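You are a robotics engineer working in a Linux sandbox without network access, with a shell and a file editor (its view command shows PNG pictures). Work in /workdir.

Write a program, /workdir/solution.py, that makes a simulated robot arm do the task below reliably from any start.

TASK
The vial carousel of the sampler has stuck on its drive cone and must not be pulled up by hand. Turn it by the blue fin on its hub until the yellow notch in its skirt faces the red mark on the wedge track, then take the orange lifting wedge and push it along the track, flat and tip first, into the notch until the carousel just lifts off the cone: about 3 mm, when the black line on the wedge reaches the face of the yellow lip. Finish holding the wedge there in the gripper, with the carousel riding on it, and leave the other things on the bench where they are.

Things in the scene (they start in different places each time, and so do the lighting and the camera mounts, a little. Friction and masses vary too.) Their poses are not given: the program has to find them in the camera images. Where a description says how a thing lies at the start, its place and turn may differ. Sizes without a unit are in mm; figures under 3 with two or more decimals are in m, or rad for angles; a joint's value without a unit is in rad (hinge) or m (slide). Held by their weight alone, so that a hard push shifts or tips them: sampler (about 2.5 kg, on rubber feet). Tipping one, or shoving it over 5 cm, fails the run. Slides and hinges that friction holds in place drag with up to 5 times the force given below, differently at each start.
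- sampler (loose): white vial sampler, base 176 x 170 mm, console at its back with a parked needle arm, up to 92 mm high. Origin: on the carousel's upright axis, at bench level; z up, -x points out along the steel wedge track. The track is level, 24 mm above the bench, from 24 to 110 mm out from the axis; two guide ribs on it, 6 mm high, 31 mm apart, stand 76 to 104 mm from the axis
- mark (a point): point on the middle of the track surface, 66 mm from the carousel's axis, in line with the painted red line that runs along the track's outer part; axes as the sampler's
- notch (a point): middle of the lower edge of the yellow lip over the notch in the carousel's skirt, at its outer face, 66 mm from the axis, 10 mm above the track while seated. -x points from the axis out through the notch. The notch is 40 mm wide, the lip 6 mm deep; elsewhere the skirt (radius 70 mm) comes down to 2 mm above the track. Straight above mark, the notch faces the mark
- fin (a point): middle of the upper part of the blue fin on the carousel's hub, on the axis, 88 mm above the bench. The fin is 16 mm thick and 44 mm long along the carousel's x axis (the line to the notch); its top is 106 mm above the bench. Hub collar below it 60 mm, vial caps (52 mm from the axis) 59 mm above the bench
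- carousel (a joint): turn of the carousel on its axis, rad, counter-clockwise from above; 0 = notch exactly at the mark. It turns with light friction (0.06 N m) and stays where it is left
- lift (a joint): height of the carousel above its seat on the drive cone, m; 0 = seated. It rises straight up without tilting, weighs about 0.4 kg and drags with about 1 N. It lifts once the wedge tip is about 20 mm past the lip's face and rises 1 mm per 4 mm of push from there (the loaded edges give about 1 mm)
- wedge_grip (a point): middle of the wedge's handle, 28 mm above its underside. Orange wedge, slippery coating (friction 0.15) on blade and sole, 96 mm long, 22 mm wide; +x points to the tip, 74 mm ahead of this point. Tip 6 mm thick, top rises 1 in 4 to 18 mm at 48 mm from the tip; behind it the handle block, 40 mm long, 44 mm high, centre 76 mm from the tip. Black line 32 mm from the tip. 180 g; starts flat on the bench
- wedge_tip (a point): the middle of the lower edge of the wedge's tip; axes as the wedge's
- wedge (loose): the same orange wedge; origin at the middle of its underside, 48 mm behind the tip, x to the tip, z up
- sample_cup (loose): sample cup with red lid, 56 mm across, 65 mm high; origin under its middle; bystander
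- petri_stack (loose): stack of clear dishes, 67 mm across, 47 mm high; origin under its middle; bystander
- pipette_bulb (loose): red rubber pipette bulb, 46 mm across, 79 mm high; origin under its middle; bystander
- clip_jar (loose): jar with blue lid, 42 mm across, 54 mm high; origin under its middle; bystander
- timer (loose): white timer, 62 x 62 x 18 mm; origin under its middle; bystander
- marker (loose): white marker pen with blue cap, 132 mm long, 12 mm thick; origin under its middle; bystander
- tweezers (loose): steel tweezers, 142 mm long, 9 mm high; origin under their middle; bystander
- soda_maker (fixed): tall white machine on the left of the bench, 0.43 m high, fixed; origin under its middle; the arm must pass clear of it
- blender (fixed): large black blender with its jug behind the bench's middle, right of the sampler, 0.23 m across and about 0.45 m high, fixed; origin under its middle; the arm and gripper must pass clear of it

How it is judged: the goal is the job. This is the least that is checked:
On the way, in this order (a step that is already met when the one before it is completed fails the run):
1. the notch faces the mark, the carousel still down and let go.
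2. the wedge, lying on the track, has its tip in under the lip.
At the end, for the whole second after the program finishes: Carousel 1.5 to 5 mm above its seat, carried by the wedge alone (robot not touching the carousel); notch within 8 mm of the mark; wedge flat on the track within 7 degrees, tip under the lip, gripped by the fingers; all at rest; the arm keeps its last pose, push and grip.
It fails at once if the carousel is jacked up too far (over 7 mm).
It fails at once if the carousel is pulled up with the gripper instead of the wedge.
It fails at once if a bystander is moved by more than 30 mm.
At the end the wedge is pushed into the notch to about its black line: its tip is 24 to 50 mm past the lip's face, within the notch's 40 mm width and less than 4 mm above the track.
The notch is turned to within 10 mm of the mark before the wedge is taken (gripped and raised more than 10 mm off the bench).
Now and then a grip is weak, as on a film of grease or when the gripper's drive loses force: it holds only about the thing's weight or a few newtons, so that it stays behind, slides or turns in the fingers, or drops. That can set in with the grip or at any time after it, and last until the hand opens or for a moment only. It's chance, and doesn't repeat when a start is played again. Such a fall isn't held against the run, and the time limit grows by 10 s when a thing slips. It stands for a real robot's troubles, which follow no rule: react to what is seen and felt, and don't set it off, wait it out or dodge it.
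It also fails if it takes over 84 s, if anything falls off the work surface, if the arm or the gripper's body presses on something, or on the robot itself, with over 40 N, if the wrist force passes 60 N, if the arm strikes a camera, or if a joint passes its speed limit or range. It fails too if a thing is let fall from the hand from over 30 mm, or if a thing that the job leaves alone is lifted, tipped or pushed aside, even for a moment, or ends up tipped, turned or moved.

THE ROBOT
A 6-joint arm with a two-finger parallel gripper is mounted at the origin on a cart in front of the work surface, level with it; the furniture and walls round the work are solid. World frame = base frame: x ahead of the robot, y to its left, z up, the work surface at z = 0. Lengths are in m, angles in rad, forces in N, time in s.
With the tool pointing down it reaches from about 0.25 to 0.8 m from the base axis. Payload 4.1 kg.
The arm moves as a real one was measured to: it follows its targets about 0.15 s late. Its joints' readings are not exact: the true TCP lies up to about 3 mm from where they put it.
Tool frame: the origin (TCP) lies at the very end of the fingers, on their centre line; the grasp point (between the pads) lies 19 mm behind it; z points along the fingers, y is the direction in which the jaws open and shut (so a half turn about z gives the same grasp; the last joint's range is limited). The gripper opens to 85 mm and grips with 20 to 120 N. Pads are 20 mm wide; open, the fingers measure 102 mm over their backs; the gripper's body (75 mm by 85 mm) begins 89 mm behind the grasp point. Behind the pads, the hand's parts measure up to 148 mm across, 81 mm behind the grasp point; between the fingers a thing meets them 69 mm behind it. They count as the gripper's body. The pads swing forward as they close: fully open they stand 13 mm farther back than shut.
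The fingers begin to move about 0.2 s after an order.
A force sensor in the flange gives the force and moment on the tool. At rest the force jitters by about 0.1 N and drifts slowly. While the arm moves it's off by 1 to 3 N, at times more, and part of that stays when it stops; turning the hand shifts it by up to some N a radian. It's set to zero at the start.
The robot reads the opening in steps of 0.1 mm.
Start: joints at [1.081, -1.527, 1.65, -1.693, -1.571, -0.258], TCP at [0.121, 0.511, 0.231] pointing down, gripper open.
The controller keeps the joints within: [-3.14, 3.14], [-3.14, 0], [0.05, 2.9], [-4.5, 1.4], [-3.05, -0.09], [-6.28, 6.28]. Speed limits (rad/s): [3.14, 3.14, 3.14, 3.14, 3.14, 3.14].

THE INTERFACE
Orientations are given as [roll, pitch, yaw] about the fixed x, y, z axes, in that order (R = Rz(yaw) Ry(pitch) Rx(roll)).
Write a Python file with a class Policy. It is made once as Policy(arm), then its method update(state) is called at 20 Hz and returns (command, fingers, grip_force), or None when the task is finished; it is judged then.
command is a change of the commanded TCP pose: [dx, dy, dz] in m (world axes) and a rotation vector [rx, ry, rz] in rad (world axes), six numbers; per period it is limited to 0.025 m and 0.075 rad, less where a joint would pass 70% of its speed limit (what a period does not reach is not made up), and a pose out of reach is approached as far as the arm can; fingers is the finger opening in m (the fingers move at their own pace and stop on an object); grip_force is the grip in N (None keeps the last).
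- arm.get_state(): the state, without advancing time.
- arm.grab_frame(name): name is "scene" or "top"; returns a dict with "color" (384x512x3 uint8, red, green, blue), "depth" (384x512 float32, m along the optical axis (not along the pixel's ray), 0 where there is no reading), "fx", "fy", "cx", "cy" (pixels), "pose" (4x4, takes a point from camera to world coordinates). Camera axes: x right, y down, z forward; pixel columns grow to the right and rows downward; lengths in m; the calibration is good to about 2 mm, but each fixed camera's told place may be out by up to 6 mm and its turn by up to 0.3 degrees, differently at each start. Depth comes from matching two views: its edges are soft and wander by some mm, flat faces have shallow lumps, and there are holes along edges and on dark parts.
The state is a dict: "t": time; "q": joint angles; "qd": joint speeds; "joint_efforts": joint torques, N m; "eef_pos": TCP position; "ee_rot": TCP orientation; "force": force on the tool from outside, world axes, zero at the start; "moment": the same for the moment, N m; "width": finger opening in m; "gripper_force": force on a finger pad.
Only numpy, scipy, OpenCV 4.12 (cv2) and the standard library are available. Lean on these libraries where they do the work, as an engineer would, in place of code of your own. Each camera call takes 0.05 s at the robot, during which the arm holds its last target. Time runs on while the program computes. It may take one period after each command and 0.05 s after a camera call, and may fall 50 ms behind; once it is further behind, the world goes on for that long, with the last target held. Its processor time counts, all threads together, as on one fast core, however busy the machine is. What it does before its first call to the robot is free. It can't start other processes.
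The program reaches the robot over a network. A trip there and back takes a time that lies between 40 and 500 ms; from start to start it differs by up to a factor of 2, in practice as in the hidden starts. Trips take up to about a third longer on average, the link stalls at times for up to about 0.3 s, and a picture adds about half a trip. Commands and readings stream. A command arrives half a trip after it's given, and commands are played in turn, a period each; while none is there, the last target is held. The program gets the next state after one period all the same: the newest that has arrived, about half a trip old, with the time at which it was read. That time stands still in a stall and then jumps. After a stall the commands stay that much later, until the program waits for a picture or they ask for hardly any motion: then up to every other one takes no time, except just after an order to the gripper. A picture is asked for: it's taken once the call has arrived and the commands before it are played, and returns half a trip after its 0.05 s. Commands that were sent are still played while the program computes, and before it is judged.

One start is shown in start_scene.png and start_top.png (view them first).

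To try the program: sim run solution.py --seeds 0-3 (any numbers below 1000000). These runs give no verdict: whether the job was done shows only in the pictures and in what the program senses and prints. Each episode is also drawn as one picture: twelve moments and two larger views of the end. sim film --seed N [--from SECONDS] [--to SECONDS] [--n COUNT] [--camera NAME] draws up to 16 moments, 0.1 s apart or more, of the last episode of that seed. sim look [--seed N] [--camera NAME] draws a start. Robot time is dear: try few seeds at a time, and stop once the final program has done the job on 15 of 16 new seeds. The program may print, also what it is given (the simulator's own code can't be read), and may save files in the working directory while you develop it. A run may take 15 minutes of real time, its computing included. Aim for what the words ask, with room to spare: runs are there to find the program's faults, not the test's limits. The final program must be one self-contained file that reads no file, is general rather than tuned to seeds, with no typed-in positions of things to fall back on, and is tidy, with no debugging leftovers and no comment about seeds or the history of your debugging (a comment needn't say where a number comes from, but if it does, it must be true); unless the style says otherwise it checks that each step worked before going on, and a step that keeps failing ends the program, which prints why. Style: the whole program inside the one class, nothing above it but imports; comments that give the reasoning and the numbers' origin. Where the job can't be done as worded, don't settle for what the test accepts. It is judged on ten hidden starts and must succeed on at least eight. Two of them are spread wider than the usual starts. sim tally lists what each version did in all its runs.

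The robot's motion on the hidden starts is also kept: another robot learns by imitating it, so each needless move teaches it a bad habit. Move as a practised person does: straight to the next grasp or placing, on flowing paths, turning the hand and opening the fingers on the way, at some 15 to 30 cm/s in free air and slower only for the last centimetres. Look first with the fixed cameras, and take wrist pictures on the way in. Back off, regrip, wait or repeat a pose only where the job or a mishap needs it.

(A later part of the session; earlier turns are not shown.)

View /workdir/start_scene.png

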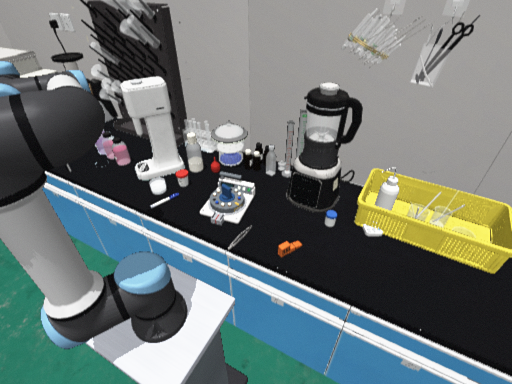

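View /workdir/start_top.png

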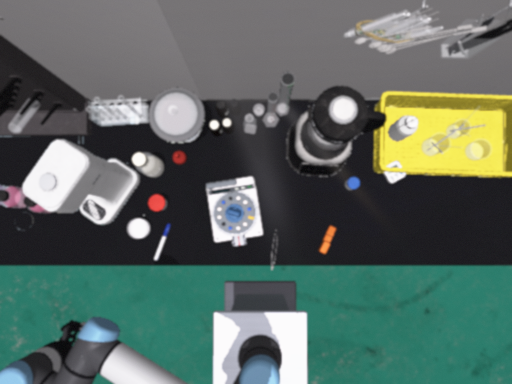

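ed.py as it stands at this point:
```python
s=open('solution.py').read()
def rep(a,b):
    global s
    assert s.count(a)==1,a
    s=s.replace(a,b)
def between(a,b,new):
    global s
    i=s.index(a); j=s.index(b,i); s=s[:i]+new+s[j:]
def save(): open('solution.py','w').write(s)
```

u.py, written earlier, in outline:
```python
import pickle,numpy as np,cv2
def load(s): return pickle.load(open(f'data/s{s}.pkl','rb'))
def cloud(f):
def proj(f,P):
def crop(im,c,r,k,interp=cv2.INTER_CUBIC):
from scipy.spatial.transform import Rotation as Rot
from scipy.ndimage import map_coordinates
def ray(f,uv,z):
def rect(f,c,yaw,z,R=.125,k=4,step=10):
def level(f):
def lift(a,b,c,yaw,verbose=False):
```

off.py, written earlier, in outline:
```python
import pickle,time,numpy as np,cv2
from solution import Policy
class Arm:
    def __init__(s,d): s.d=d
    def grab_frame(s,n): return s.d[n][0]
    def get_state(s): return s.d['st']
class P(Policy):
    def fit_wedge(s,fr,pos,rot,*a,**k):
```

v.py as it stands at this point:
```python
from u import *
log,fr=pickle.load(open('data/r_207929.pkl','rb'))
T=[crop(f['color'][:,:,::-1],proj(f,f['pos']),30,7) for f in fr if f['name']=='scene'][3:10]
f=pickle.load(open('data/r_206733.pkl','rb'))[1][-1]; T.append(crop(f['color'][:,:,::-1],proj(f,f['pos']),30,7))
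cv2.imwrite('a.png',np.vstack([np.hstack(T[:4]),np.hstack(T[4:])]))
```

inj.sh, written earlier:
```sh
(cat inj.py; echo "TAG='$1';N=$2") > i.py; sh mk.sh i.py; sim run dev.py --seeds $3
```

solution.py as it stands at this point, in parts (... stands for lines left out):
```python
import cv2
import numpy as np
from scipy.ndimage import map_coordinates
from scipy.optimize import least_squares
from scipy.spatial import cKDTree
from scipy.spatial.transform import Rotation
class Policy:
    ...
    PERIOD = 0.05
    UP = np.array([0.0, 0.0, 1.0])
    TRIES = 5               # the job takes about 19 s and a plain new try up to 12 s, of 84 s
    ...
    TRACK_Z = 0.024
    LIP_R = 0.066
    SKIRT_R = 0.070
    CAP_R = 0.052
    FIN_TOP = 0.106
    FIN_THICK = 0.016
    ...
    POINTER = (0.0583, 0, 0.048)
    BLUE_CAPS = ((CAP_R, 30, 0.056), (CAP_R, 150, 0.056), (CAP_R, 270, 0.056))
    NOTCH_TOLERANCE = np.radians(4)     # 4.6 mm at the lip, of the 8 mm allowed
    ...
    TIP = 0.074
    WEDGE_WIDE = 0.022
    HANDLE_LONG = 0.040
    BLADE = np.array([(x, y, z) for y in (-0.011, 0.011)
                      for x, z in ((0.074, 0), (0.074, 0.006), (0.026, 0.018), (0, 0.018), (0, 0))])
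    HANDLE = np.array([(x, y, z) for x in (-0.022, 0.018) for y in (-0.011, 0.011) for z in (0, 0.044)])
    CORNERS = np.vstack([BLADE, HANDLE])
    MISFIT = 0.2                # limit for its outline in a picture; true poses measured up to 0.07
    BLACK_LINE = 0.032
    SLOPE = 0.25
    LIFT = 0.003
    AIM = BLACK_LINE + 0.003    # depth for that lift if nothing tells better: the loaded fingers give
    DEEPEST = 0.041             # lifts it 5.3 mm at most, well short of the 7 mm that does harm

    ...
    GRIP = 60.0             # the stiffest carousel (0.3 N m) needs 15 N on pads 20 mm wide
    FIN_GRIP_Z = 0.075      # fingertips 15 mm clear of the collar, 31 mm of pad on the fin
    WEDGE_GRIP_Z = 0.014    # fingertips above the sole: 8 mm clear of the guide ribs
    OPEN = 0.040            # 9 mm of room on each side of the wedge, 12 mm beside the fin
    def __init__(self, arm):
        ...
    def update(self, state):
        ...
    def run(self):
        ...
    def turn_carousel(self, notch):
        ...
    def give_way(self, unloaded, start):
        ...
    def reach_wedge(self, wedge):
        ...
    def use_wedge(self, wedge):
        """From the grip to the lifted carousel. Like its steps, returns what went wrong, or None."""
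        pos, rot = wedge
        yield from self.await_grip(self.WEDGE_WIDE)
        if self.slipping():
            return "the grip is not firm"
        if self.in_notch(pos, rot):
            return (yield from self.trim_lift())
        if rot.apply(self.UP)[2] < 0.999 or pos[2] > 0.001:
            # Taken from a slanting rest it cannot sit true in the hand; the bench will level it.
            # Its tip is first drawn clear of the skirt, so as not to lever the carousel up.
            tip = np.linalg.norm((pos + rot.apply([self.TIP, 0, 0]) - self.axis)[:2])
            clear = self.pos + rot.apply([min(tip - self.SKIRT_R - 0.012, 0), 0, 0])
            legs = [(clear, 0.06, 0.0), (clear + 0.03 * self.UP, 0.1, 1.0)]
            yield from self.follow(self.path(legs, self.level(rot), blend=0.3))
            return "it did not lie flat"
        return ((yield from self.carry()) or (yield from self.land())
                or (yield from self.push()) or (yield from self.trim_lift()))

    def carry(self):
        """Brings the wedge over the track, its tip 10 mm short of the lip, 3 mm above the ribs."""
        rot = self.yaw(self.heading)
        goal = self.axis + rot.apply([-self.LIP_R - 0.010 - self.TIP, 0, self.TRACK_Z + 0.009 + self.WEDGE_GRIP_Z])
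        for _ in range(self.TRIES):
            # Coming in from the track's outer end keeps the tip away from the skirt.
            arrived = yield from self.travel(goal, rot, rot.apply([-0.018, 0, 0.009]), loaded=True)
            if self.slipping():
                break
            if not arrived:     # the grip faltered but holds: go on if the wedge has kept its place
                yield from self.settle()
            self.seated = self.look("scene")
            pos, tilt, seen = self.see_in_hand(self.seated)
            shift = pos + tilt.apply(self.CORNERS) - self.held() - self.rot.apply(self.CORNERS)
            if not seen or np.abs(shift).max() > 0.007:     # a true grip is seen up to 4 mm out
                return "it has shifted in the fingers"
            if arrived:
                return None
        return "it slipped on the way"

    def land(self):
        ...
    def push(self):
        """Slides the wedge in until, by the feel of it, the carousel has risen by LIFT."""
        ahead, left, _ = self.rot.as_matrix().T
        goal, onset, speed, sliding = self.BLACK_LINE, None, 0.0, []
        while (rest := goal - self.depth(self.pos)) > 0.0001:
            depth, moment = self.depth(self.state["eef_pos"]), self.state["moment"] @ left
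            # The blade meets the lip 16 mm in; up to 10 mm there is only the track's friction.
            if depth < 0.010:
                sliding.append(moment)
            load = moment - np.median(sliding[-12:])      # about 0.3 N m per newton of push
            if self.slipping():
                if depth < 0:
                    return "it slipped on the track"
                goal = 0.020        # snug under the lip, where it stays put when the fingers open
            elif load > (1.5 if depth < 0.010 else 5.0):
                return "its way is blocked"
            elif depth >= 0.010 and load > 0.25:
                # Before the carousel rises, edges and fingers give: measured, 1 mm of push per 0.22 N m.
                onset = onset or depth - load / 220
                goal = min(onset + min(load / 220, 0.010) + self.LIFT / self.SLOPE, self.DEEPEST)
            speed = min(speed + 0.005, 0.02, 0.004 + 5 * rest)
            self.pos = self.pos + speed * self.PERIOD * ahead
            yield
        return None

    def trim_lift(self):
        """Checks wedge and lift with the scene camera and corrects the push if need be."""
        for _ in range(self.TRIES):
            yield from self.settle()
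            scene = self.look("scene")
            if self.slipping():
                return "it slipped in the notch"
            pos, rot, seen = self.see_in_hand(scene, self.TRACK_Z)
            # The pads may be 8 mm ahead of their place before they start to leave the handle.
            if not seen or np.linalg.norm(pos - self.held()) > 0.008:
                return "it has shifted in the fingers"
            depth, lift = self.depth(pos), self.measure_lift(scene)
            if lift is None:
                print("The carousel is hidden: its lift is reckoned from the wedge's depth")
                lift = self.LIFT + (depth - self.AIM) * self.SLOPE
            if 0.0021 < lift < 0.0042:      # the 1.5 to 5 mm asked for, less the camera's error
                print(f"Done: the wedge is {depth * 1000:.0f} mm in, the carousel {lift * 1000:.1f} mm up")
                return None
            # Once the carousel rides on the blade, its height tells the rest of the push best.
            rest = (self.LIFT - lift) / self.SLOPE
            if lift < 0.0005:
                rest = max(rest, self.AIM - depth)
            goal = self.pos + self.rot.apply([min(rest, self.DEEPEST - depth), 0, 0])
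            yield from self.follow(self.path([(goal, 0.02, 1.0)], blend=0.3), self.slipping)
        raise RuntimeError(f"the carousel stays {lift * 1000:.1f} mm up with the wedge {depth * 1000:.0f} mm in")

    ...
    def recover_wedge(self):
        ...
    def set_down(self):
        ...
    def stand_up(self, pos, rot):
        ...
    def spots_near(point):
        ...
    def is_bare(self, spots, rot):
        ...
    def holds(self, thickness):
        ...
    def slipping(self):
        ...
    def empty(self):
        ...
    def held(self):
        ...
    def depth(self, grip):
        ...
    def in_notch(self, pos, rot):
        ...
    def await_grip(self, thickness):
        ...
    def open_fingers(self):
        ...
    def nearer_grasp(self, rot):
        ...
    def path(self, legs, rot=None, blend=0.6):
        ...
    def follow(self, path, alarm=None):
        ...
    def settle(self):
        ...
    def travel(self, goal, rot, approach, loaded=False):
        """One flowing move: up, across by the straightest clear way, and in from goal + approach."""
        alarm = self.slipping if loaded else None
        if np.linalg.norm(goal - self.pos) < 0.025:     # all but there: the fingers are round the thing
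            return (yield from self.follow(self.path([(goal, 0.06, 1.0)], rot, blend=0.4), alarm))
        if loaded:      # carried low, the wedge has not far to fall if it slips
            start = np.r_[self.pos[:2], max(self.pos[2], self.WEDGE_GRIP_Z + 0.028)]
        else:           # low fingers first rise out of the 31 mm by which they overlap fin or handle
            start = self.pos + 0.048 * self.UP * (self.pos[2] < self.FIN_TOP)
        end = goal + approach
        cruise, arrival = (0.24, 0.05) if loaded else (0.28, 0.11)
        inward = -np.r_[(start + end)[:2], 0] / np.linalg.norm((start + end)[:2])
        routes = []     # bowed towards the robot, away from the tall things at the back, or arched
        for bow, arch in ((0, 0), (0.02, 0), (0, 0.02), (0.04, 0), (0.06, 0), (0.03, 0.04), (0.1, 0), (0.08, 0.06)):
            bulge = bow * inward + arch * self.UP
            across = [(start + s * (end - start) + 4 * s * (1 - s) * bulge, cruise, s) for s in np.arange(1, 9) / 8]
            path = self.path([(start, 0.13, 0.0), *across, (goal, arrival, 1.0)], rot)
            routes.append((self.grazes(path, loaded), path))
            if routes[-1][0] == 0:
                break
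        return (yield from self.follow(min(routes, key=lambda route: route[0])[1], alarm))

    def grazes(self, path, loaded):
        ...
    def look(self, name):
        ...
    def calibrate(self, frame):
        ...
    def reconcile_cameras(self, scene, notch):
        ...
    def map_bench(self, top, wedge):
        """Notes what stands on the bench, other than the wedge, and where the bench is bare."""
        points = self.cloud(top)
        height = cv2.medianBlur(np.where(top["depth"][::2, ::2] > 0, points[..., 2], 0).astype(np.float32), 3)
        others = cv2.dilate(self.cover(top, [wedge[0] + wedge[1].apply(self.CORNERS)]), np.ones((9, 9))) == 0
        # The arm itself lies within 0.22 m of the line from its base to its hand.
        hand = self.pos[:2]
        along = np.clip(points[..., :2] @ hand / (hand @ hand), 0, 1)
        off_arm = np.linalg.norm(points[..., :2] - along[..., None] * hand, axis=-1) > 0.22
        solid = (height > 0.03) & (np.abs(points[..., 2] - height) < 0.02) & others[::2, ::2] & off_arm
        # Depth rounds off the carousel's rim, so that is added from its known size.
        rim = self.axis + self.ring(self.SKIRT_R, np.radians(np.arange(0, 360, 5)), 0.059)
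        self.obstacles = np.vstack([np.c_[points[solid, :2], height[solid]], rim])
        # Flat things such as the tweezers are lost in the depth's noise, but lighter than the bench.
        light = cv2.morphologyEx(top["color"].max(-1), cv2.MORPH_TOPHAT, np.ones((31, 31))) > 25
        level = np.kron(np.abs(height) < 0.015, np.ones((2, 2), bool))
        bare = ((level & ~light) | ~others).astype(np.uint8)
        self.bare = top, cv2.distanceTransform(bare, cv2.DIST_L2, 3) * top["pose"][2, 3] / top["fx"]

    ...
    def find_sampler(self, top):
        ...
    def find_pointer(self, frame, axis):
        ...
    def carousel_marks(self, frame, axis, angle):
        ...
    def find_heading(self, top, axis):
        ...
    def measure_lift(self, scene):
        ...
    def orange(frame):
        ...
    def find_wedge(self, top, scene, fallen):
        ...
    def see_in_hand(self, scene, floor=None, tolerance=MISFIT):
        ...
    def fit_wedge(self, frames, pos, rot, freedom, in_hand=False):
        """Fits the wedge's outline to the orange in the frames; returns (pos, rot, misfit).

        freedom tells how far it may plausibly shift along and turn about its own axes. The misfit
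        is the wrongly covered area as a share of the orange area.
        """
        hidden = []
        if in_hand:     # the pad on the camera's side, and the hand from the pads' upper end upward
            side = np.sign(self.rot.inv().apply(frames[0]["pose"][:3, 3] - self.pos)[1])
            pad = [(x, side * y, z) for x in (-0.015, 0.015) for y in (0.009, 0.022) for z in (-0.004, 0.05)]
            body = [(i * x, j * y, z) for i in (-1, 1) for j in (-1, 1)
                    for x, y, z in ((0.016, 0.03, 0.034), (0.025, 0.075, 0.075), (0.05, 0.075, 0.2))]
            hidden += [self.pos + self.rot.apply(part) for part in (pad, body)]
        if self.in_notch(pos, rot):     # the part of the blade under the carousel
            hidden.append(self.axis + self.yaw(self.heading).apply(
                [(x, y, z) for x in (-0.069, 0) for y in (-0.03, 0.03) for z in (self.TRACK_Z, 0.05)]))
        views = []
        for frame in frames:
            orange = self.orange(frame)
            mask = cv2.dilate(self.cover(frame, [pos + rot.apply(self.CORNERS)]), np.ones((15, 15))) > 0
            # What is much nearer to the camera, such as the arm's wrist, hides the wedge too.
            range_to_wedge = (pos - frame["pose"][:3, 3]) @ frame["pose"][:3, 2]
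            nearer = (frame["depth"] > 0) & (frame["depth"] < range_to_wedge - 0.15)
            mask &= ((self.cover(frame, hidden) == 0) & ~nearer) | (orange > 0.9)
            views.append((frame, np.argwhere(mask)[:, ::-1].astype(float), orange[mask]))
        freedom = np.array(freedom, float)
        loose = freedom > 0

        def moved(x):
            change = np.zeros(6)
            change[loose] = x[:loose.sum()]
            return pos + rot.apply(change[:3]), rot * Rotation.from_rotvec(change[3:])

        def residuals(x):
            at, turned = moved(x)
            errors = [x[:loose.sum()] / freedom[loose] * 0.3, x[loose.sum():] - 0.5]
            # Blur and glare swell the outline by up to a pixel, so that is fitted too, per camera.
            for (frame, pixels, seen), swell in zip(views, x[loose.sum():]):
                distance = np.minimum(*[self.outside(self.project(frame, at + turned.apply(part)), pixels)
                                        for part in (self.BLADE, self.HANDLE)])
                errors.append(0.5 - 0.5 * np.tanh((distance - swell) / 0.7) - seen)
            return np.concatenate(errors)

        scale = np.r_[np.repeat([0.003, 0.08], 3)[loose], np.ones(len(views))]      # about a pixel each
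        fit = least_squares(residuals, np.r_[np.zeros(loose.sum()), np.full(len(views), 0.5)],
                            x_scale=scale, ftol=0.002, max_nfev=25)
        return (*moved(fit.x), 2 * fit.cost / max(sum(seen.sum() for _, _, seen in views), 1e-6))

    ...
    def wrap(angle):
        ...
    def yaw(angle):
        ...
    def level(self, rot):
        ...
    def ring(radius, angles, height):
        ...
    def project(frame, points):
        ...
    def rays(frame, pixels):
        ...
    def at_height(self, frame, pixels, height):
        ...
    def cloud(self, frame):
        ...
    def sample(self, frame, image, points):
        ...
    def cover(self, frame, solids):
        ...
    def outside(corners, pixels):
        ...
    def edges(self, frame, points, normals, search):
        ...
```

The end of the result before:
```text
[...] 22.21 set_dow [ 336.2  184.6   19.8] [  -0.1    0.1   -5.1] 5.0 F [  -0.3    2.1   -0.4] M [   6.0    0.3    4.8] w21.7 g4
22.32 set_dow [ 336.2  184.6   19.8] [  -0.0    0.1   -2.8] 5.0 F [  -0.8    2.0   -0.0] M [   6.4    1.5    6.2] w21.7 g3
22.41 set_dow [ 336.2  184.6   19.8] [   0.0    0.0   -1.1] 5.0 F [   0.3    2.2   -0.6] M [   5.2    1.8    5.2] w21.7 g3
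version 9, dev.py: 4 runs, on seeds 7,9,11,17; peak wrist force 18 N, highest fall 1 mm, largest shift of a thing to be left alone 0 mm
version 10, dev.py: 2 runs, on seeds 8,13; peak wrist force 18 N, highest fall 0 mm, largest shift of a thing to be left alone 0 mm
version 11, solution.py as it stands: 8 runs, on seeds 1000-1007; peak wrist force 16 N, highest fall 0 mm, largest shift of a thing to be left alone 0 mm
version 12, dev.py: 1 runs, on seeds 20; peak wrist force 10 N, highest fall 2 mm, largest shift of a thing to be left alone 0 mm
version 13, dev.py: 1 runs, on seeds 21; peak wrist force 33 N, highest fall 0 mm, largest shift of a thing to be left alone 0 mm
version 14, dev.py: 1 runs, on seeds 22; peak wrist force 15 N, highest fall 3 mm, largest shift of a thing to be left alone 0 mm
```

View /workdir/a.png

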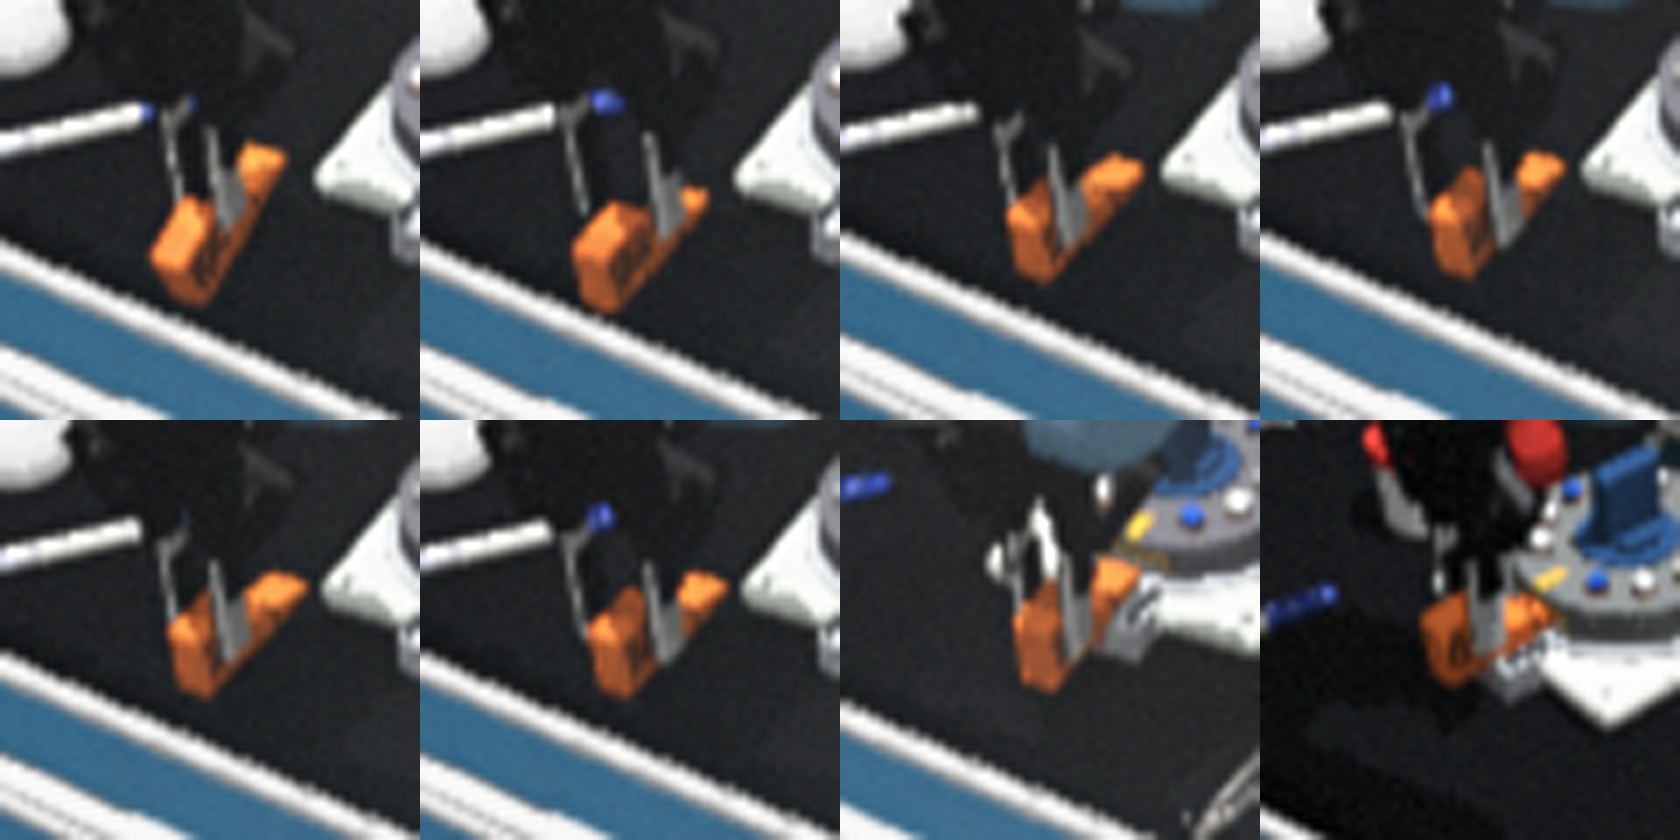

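```bash
cd /workdir; cat > e6.py <<'E'
from ed import *
rep("goal, onset, speed, sliding = self.BLACK_LINE, None, 0.0, []","goal, onset, speed, sliding, trouble = self.BLACK_LINE, None, 0.0, [], None")
between('''            if self.slipping():
                if depth < 0:''',"                # Before the carousel rises",
'''            if load > (1.5 if depth < 0.010 else 5.0):      # 5 N; 16 N is twice the hardest lift measured
                return "its way is blocked"
            if self.slipping():
                trouble = "it slipped on the track"
                if depth < 0:
                    break
                goal = 0.022        # snug under the lip, where it stays put when the fingers open
            elif not trouble and depth >= 0.010 and load > 0.25:
''')
rep('''self.PERIOD * ahead
            yield
        return None''','''self.PERIOD * ahead
            yield
        return trouble''')
rep('''            if 0.0021 < lift < 0.0042:''','''            if lift > 0.002 and depth < 0.028:      # a flat wedge needs 28 mm to lift it by 2 mm
                return "it is tilted in the notch"
            if 0.0021 < lift < 0.0042:''')
rep("np.linalg.norm(goal - self.pos) < 0.025:","np.linalg.norm(goal - self.pos) < 0.035:")
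rep('''        level = np.kron(np.abs(height) < 0.015, np.ones((2, 2), bool))
''','''        brink = cv2.erode(height, np.ones((5, 5))) < -0.1       # the bench's last 15 mm
        level = np.kron((np.abs(height) < 0.015) & ~brink, np.ones((2, 2), bool))
''')
save()
E
python3 e6.py; awk 'length>120' solution.py; sh inj.sh push 14 21; sh inj.sh push 34 23; sh inj.sh push 11 24
```

```text
seed 21: ran (22.29 s, 0.08 s of it while the program computed)
  peaks (forces smoothed over 0.04 s; joint_speed as a share of its limit): {'wrist_N': 18.31, 'joint_speed': 0.32}
  printed:
      sampler (array([537.9, 131.5,   0. ]), array([-16.3,  55.4]))
      fit [ 491.7 -398.5    0. ] [ 0.   0.  34.6] d [-1.3  3.3  0. ] mis 0.062
      sampler (array([535.6, 133.3,   0. ]), array([-16.4,   0.8]))
    The notch is 0.9 mm from the mark
      graze 3 await_grip
      fit [392.7 175.4  31.3] [  0.   -0.2 -16.4] d [ 1.  -0.  -1.7] mis 0.030
      INJECT 15.925
    Taking the wedge again: it slipped on the track
      fit [414.2 168.3  24. ] [  0.    0.  -13.9] d [-8.3 -0.8  0. ] mis 0.027
      fit [414.7 167.2  24. ] [  0.    0.  -12.7] d [ 0.7 -0.9 -0. ] mis 0.024
      lift -0.0 cmd depth 13.7 z 38.0
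      fit [434.2 162.8  24. ] [  0.    0.  -13.4] d [ 0.1 -0.5 -0. ] mis 0.023
      lift 2.9 cmd depth 34.2 z 38.0
    Done: the wedge is 34 mm in, the carousel 2.9 mm up
       >turn_ca 0.0, await_gr 3.6, turn_car 4.2, open_fin 5.9, >reach_w 6.3, reach_we 9.6, await_gr 9.7, >carry 10.2, land 13.8, push 15.3, open_fin 17.1, >reach_w 17.5, reach_we 18.2, await_gr 18.3, trim_lif 18.8, run 20.7
       data/r_208945.pkl
seed 21 drawn, picture: /workdir/pics/film_33_21.png
1 run
seed 23: ran (20.82 s, 0.11 s of it while the program computed)
  peaks (forces smoothed over 0.04 s; joint_speed as a share of its limit): {'wrist_N': 13.9, 'joint_speed': 0.38}
  printed:
      sampler (array([597.1,  40.5,   0. ]), array([-15.9,  56.8]))
      fit [ 526.6 -286.5    0. ] [ 0.  0. 33.] d [-1.6  1.   0. ] mis 0.040
      graze 4 open_fingers
      sampler (array([595.1,  43.8,   0. ]), array([-16.,   0.]))
    The notch is 0.0 mm from the mark
      graze 17 await_grip
      graze 2 await_grip
      graze 9 await_grip
      fit [451.3  85.2  32.4] [ -0.    0.9 -16. ] d [ 0.4  0.2 -0.6] mis 0.033
      INJECT 15.8333
    Taking the wedge again: it slipped on the track
      fit [484.1  75.1  24. ] [  0.    0.  -16.2] d [-4.8 -0.5  0. ] mis 0.020
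      fit [484.2  75.   24. ] [  0.    0.  -16.7] d [ 0.1 -0.1 -0. ] mis 0.024
      lift 0.1 cmd depth 24.7 z 38.0
      fit [494.6  71.4  24. ] [  0.    0.  -16.4] d [-0.5 -0.7 -0. ] mis 0.029
      lift 2.75 cmd depth 36.3 z 38.0
    Done: the wedge is 36 mm in, the carousel 2.7 mm up
       >turn_ca 0.0, await_gr 3.9, turn_car 4.5, open_fin 6.2, >reach_w 6.6, reach_we 9.3, await_gr 9.4, >carry 10.0, land 12.8, push 14.2, open_fin 16.2, >reach_w 16.6, reach_we 17.3, await_gr 17.4, trim_lif 17.8, run 19.2
       data/r_209604.pkl
seed 23 drawn, picture: /workdir/pics/film_34_23.png
1 run
seed 24: ran (32.53 s, 0.36 s of it while the program computed)
  peaks (forces smoothed over 0.04 s; joint_speed as a share of its limit): {'wrist_N': 9.63, 'joint_speed': 0.5}
  printed:
      sampler (array([552.4, 108.4,   0. ]), array([ 0.1, 53.3]))
      fit [ 472.2 -277.9    0. ] [ 0.   0.  30.2] d [-1.1  1.2  0. ] mis 0.034
      sampler (array([551.7, 107.8,   0. ]), array([0.2, 0.2]))
    The notch is 0.2 mm from the mark
      fit [402.  106.9  31.1] [ 0.  -1.5  0.2] d [ 0.3 -0.4 -1.9] mis 0.020
      INJECT 14.6583
    Taking the wedge again: it slipped on the track
      fit [384.5 105.8   6.6] [ -4.3 -16.5   2.2] d [13.7 -2.6  6.6] mis 0.146
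    Taking the wedge again: it did not lie flat
      fit [355.9 114.6  22.3] [ 0.  -1.8  2.2] d [ 4.2 -1.5  2.3] mis 0.021
      fit [355.2 115.1  -0. ] [0.  0.  2.3] d [ 3.5 -1.  -0. ] mis 0.017
      fit [402.  106.8  30.7] [ 0.  -1.8  0.2] d [ 0.3 -0.4 -2.3] mis 0.024
      fit [444.2 106.2  24. ] [0.  0.  0.8] d [-2.7 -1.2  0. ] mis 0.029
      lift 3.0 cmd depth 35.2 z 38.7
    Done: the wedge is 33 mm in, the carousel 3.0 mm up
       >turn_ca 0.0, await_gr 3.8, turn_car 4.4, open_fin 6.0, >reach_w 6.5, reach_we 9.3, await_gr 9.4, >carry 9.9, land 12.7, push 14.2, open_fin 16.0, recover_ 16.6, >reach_w 18.1, reach_we 20.4, await_gr 20.4, use_wedg 20.9, set_down 21.5, open_fin 23.7, >reach_w 24.1, reach_we 24.9, await_gr 25.0, >carry 25.5, land 26.8, push 28.2, trim_lif 30.6, run 30.8
       data/r_210640.pkl
seed 24 drawn, picture: /workdir/pics/film_35_24.png
1 run
```

```bash
cd /workdir; cat > v.py <<'E'
from u import *
from off import *
log,fr=pickle.load(open('data/r_210640.pkl','rb'))
T=[dict(f,rgb=cv2.split(f['color'].astype(np.float32))) for f in fr if f['tag']=='recover_wedge']
p=P(None); p.axis=T[0]['axis']; p.heading=T[0]['heading']; pos,rot=p.find_wedge(*T,True)
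p.fit_wedge(T,pos,rot,[1,1,1,10,10,10])
I=[]
for f in T:
    c=proj(f,pos+[.02,0,0]); I.append(crop(f['color'][:,:,::-1],c,30,8,0))
    m=np.dstack([p.cover(f,[pos+rot.apply(x) for x in(p.BLADE,p.HANDLE)])*255,p.orange(f)*255,0*p.orange(f)]).astype(np.uint8); I.append(crop(m,c,30,8,0))
cv2.imwrite('a.png',np.hstack(I))
E
python3 v.py
```

View /workdir/a.png

```text
  fit [419.9 108.3   4.7] [ -2.   -1.5 179.3] d [-5.1 -0.2  4.7] mis 0.269  130ms
  fit [384.5 105.8   6.6] [ -4.3 -16.5   2.2] d [13.7 -2.6  6.6] mis 0.146  170ms
  fit [406.2 115.5   8.6] [ -26.2  -27.  -169.2] d [8.6 2.4 8.7] mis 0.224  244ms
  fit [373.1  92.9  33.5] [-126.3  -12.7    1.8] d [  2.5 -22.5   0.4] mis 0.284  148ms
  fit [420.  101.9  41.8] [161.   -1.4 178.2] d [-5.3 30.8  9.8] mis 0.182  228ms
  fit [378.4 118.4  14.6] [42.5 -9.5 -6.8] d [7.6 3.6 6. ] mis 0.280  231ms
  fit [384.5 105.8   6.5] [ -4.2 -16.5   2.1] d [ 0.1  0.1 -0.1] mis 0.146  57ms
```

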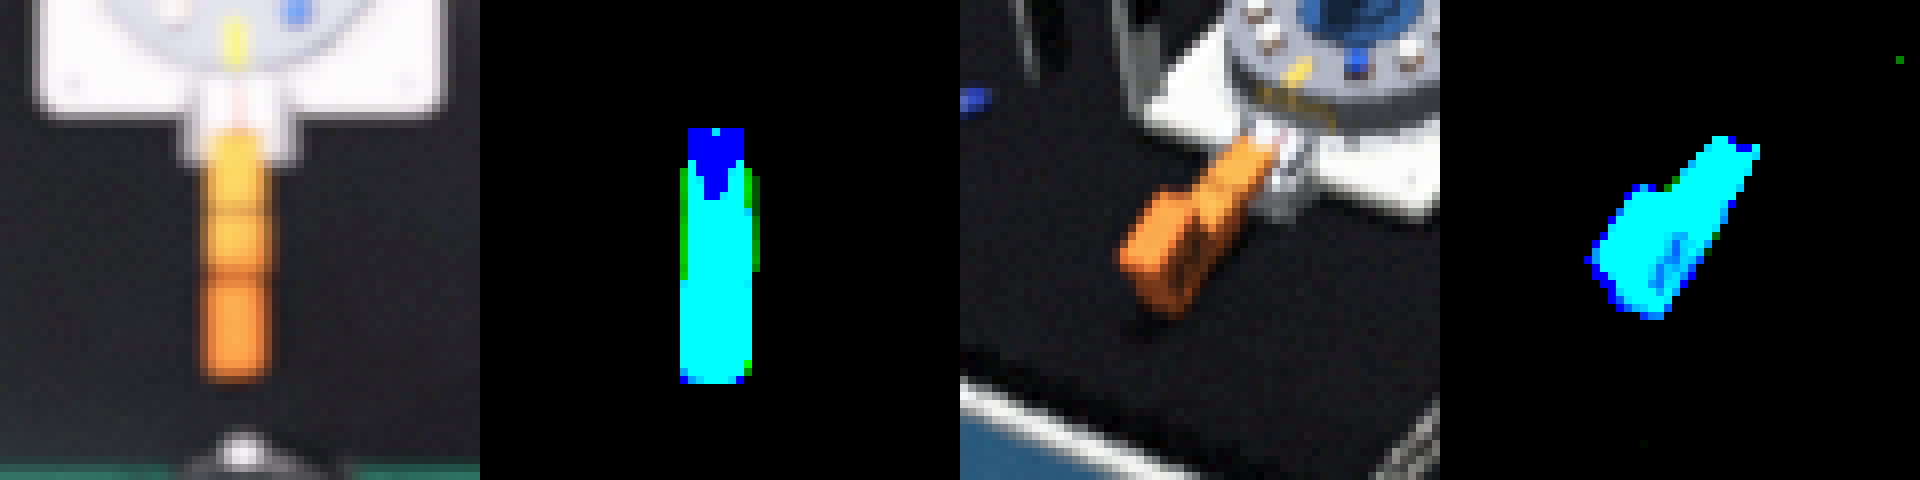

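```bash
cd /workdir; cat > e7.py <<'E'
from ed import *
rep('''            mask &= ((self.cover(frame, hidden) == 0) & ~nearer) | (orange > 0.9)
''','''            red, _, blue = frame["rgb"]
            glare = (red > 240) & (blue < 200)      # overexposed orange cannot be told from yellow
            mask &= ((self.cover(frame, hidden) == 0) & ~nearer & ~glare) | (orange > 0.9)
''')
rep("true poses measured up to 0.07","true poses mostly give under 0.07")
save()
E
grep -q "glare = " solution.py || python3 e7.py; export OMP_NUM_THREADS=1; python3 v.py; python3 off.py | grep -v graze | grep -E "^  fit|lift" | cut -c1-100; unset OMP_NUM_THREADS; awk 'length>120' solution.py; sim run solution.py --seeds 2000-2003 | grep -v drawn;  sim run solution.py --seeds 2004-2007 | grep -v drawn
```

```text
  fit [416.2 114.3   3.1] [ -17.3  -22.3 -173.1] d [-1.4 -6.2  3.1] mis 0.162  114ms
  fit [385.8 106.5   6. ] [ -2.6 -17.2   1.7] d [15.  -1.9  6. ] mis 0.053  39ms
  fit [412.9 114.4   5.2] [ -19.1  -26.  -172.4] d [1.9 5.8 9.8] mis 0.159  62ms
  fit [388.5  94.9  46.9] [-146.6   20.7   13.8] d [ 17.9 -35.9   2.6] mis 0.186  97ms
  fit [423.2 103.7  40.7] [165.   -0.1 178. ] d [-8.5 29.7 11.6] mis 0.141  72ms
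  fit [385.3 120.1   9.5] [ 43.1 -18.4 -11.3] d [14.4 -1.5  4.3] mis 0.212  59ms
  fit [385.7 106.5   6.1] [ -2.5 -17.1   1.7] d [-0.  -0.   0.1] mis 0.053  21ms
  fit [ 521.3 -372.7    0. ] [   0.     0.  -173.3] d [-4.   1.8  0. ] mis 0.221  44ms
  fit [ 471.4 -377.3    0. ] [0.  0.  2.1] d [-2.   0.9  0. ] mis 0.038  43ms
  fit [ 472.4 -380.5    0. ] [0.  0.  3.4] d [ 1.5 -2.6  0. ] mis 0.013  20ms
  fit [400.9 111.5  35.1] [  0.   -0.2 -19.5] d [ 4.7 -0.8 -0.8] mis 0.033  22ms
  fit [400.5 111.2  24. ] [  0.    0.  -17.8] d [ 4.2 -1.3  0. ] mis 0.038  22ms
  fit [441.5  96.3  24. ] [  0.    0.  -19.4] d [ 4.3 -1.8  0. ] mis 0.019  19ms
lift 0.0020999999999999916 0.04754032399999997
  fit [ 420.7 -226.2    0. ] [   0.     0.  -166.8] d [-1.9  0.6  0. ] mis 0.177  34ms
  fit [ 373.8 -236.3    0. ] [ 0.   0.  10.7] d [-2.   1.9  0. ] mis 0.040  33ms
  fit [ 374.1 -239.1    0. ] [ 0.   0.  12.9] d [-0.  -0.7  0. ] mis 0.010  20ms
  fit [477.5  58.8  42.5] [ 0.   6.8 18. ] d [ 10.3 -11.3   6.5] mis 7506543.391  31ms
  fit [510.3  73.   24. ] [ 0.   0.  18.4] d [45.9 -7.8  0. ] mis 785673.832  32ms
  fit [557.7  89.4  24. ] [ 0.   0.  18.3] d [52.1 -7.   0. ] mis 937296.090  33ms
lift -5.204170427930421e-18 0.04958183199999988
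  fit [ 434.  -443.5    0. ] [  0.    0.  143.7] d [-2.6  1.3  0. ] mis 0.345  42ms
  fit [ 396.4 -416.2    0. ] [  0.    0.  -38.1] d [0.2 0.5 0. ] mis 0.034  36ms
  fit [ 400.7 -247.1    0. ] [   0.     0.  -167.6] d [-1.9  0.2  0. ] mis 0.198  28ms
  fit [ 353.4 -256.5    0. ] [0.  0.  9.6] d [-2.3  2.   0. ] mis 0.048  29ms
seed 2000: ran (19.71 s, 0.08 s of it while the program computed)
  peaks (forces smoothed over 0.04 s; joint_speed as a share of its limit): {'wrist_N': 15.43, 'joint_speed': 0.28}
  printed:
    The notch is 0.8 mm from the mark
    Done: the wedge is 35 mm in, the carousel 3.1 mm up
seed 2001: ran (20.82 s, 0.07 s of it while the program computed)
  peaks (forces smoothed over 0.04 s; joint_speed as a share of its limit): {'wrist_N': 22.24, 'joint_speed': 0.28}
  printed:
    The notch is 0.6 mm from the mark
    Taking the wedge again: it slipped on the way
    Done: the wedge is 35 mm in, the carousel 2.8 mm up
seed 2002: ran (18.98 s, 0.07 s of it while the program computed)
  peaks (forces smoothed over 0.04 s; joint_speed as a share of its limit): {'wrist_N': 7.98, 'joint_speed': 0.35}
  printed:
    The notch is 0.4 mm from the mark
    Done: the wedge is 34 mm in, the carousel 2.8 mm up
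seed 2003: ran (17.78 s, 0.07 s of it while the program computed)
  peaks (forces smoothed over 0.04 s; joint_speed as a share of its limit): {'wrist_N': 22.52, 'joint_speed': 0.28}
  printed:
    The notch is 0.9 mm from the mark
    Done: the wedge is 35 mm in, the carousel 2.9 mm up
4 run
seed 2004: ran (17.77 s, 0.15 s of it while the program computed)
  peaks (forces smoothed over 0.04 s; joint_speed as a share of its limit): {'wrist_N': 9.99, 'joint_speed': 0.28}
  printed:
    The notch is 0.3 mm from the mark
    Done: the wedge is 36 mm in, the carousel 3.0 mm up
seed 2005: ran (27.45 s, 0.09 s of it while the program computed)
  peaks (forces smoothed over 0.04 s; joint_speed as a share of its limit): {'wrist_N': 23.67, 'joint_speed': 0.27}
  printed:
    The notch is 0.5 mm from the mark
    Taking the wedge again: it slipped on the way
    Taking the wedge again: it hangs low in the fingers
    Done: the wedge is 37 mm in, the carousel 3.2 mm up
seed 2006: ran (18.24 s, 0.08 s of it while the program computed)
  peaks (forces smoothed over 0.04 s; joint_speed as a share of its limit): {'wrist_N': 8.58, 'joint_speed': 0.35}
  printed:
    The notch is 0.7 mm from the mark
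    Done: the wedge is 36 mm in, the carousel 2.4 mm up
seed 2007: ran (18.39 s, 0.08 s of it while the program computed)
  peaks (forces smoothed over 0.04 s; joint_speed as a share of its limit): {'wrist_N': 11.63, 'joint_speed': 0.28}
  printed:
    The notch is 0.6 mm from the mark
    Done: the wedge is 35 mm in, the carousel 2.8 mm up
4 run
```

```bash
cd /workdir; sim run solution.py --seeds 2008-2011 | grep -v drawn;  sim run solution.py --seeds 2012-2015 | grep -v drawn; sim tally | tail -5
python3 - <<'E'
import glob,cv2,numpy as np
I=[]
for s in range(2000,2016):
    im=cv2.imread(glob.glob(f'/workdir/pics/film_*_{s}.png')[0])[840:980,750:990]
    im=cv2.resize(cv2.convertScaleAbs(im,alpha=1.5),None,fx=2,fy=2,interpolation=cv2.INTER_CUBIC); cv2.putText(im,str(s),(420,270),0,.6,(0,255,0)); I.append(im)
cv2.imwrite('/workdir/a.png',np.vstack([np.hstack(I[i:i+4]) for i in range(0,16,4)]))
E
```

View /workdir/a.png

```text
seed 2008: ran (24.24 s, 0.07 s of it while the program computed)
  peaks (forces smoothed over 0.04 s; joint_speed as a share of its limit): {'wrist_N': 10.97, 'joint_speed': 0.28}
  printed:
    The notch is 0.1 mm from the mark
    Taking the wedge again: it slipped over the track
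    Done: the wedge is 34 mm in, the carousel 2.6 mm up
seed 2009: ran (17.76 s, 0.07 s of it while the program computed)
  peaks (forces smoothed over 0.04 s; joint_speed as a share of its limit): {'wrist_N': 12.36, 'joint_speed': 0.28}
  printed:
    The notch is 0.1 mm from the mark
    Done: the wedge is 33 mm in, the carousel 2.7 mm up
seed 2010: ran (20.25 s, 0.07 s of it while the program computed)
  peaks (forces smoothed over 0.04 s; joint_speed as a share of its limit): {'wrist_N': 18.63, 'joint_speed': 0.28}
  printed:
    The notch is 0.5 mm from the mark
    Taking the wedge again: it slipped on the way
    Done: the wedge is 37 mm in, the carousel 2.9 mm up
seed 2011: ran (17.64 s, 0.07 s of it while the program computed)
  peaks (forces smoothed over 0.04 s; joint_speed as a share of its limit): {'wrist_N': 7.75, 'joint_speed': 0.28}
  printed:
    The notch is 0.8 mm from the mark
    Done: the wedge is 33 mm in, the carousel 2.7 mm up
4 run
seed 2012: ran (18.19 s, 0.07 s of it while the program computed)
  peaks (forces smoothed over 0.04 s; joint_speed as a share of its limit): {'wrist_N': 9.61, 'joint_speed': 0.28}
  printed:
    The notch is 0.6 mm from the mark
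    Done: the wedge is 34 mm in, the carousel 3.0 mm up
seed 2013: ran (19.56 s, 0.07 s of it while the program computed)
  peaks (forces smoothed over 0.04 s; joint_speed as a share of its limit): {'wrist_N': 19.42, 'joint_speed': 0.28}
  printed:
    The notch is 0.4 mm from the mark
    Done: the wedge is 33 mm in, the carousel 2.3 mm up
seed 2014: ran (19.21 s, 0.07 s of it while the program computed)
  peaks (forces smoothed over 0.04 s; joint_speed as a share of its limit): {'wrist_N': 8.42, 'joint_speed': 0.28}
  printed:
    The notch is 0.2 mm from the mark
    Done: the wedge is 33 mm in, the carousel 2.2 mm up
seed 2015: ran (17.87 s, 0.08 s of it while the program computed)
  peaks (forces smoothed over 0.04 s; joint_speed as a share of its limit): {'wrist_N': 16.33, 'joint_speed': 0.28}
  printed:
    The notch is 0.3 mm from the mark
    Done: the wedge is 35 mm in, the carousel 2.7 mm up
4 run
version 14, dev.py: 1 runs, on seeds 22; peak wrist force 15 N, highest fall 3 mm, largest shift of a thing to be left alone 0 mm
version 15, dev.py: 1 runs, on seeds 21; peak wrist force 18 N, highest fall 0 mm, largest shift of a thing to be left alone 0 mm
version 16, dev.py: 1 runs, on seeds 23; peak wrist force 14 N, highest fall 0 mm, largest shift of a thing to be left alone 0 mm
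version 17, dev.py: 1 runs, on seeds 24; peak wrist force 10 N, highest fall 0 mm, largest shift of a thing to be left alone 0 mm
version 18, solution.py as it stands: 16 runs, on seeds 2000-2015; peak wrist force 24 N, highest fall 2 mm, largest shift of a thing to be left alone 0 mm
```

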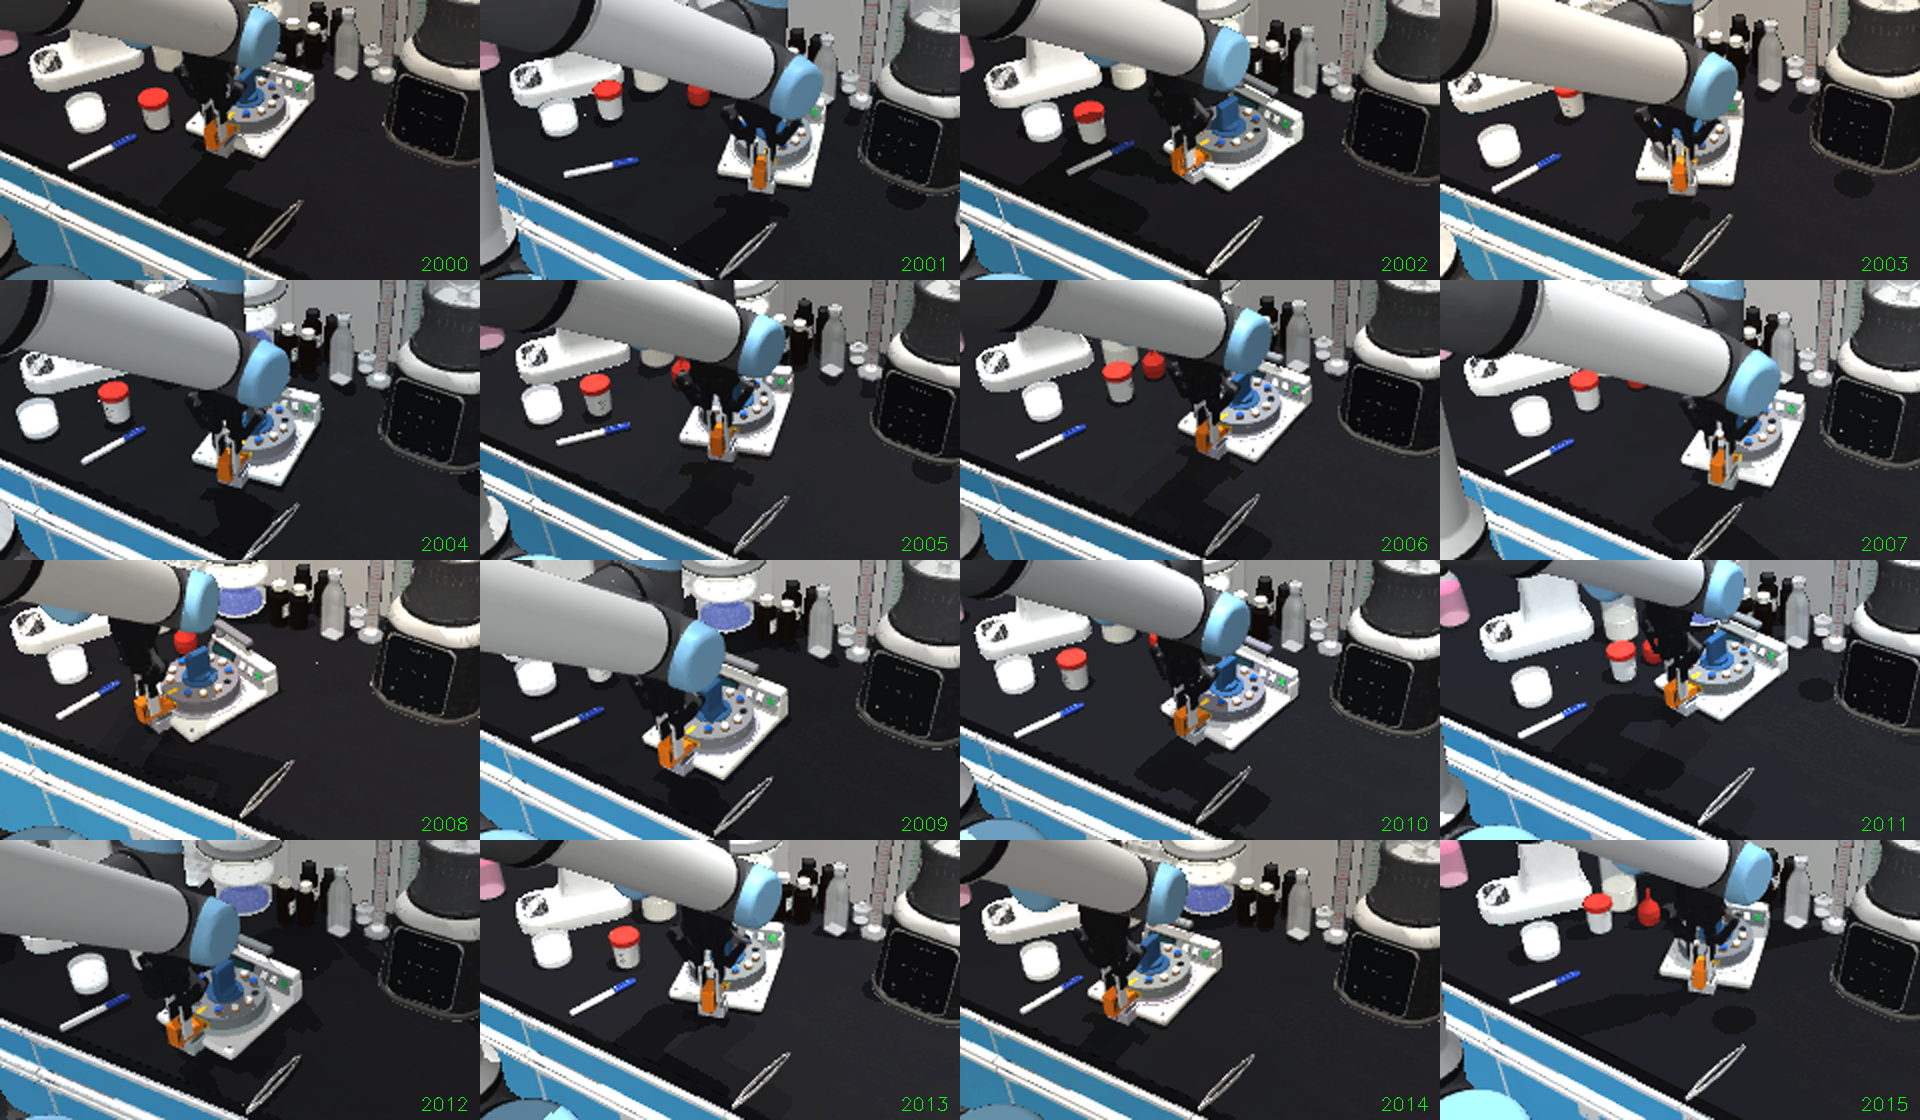

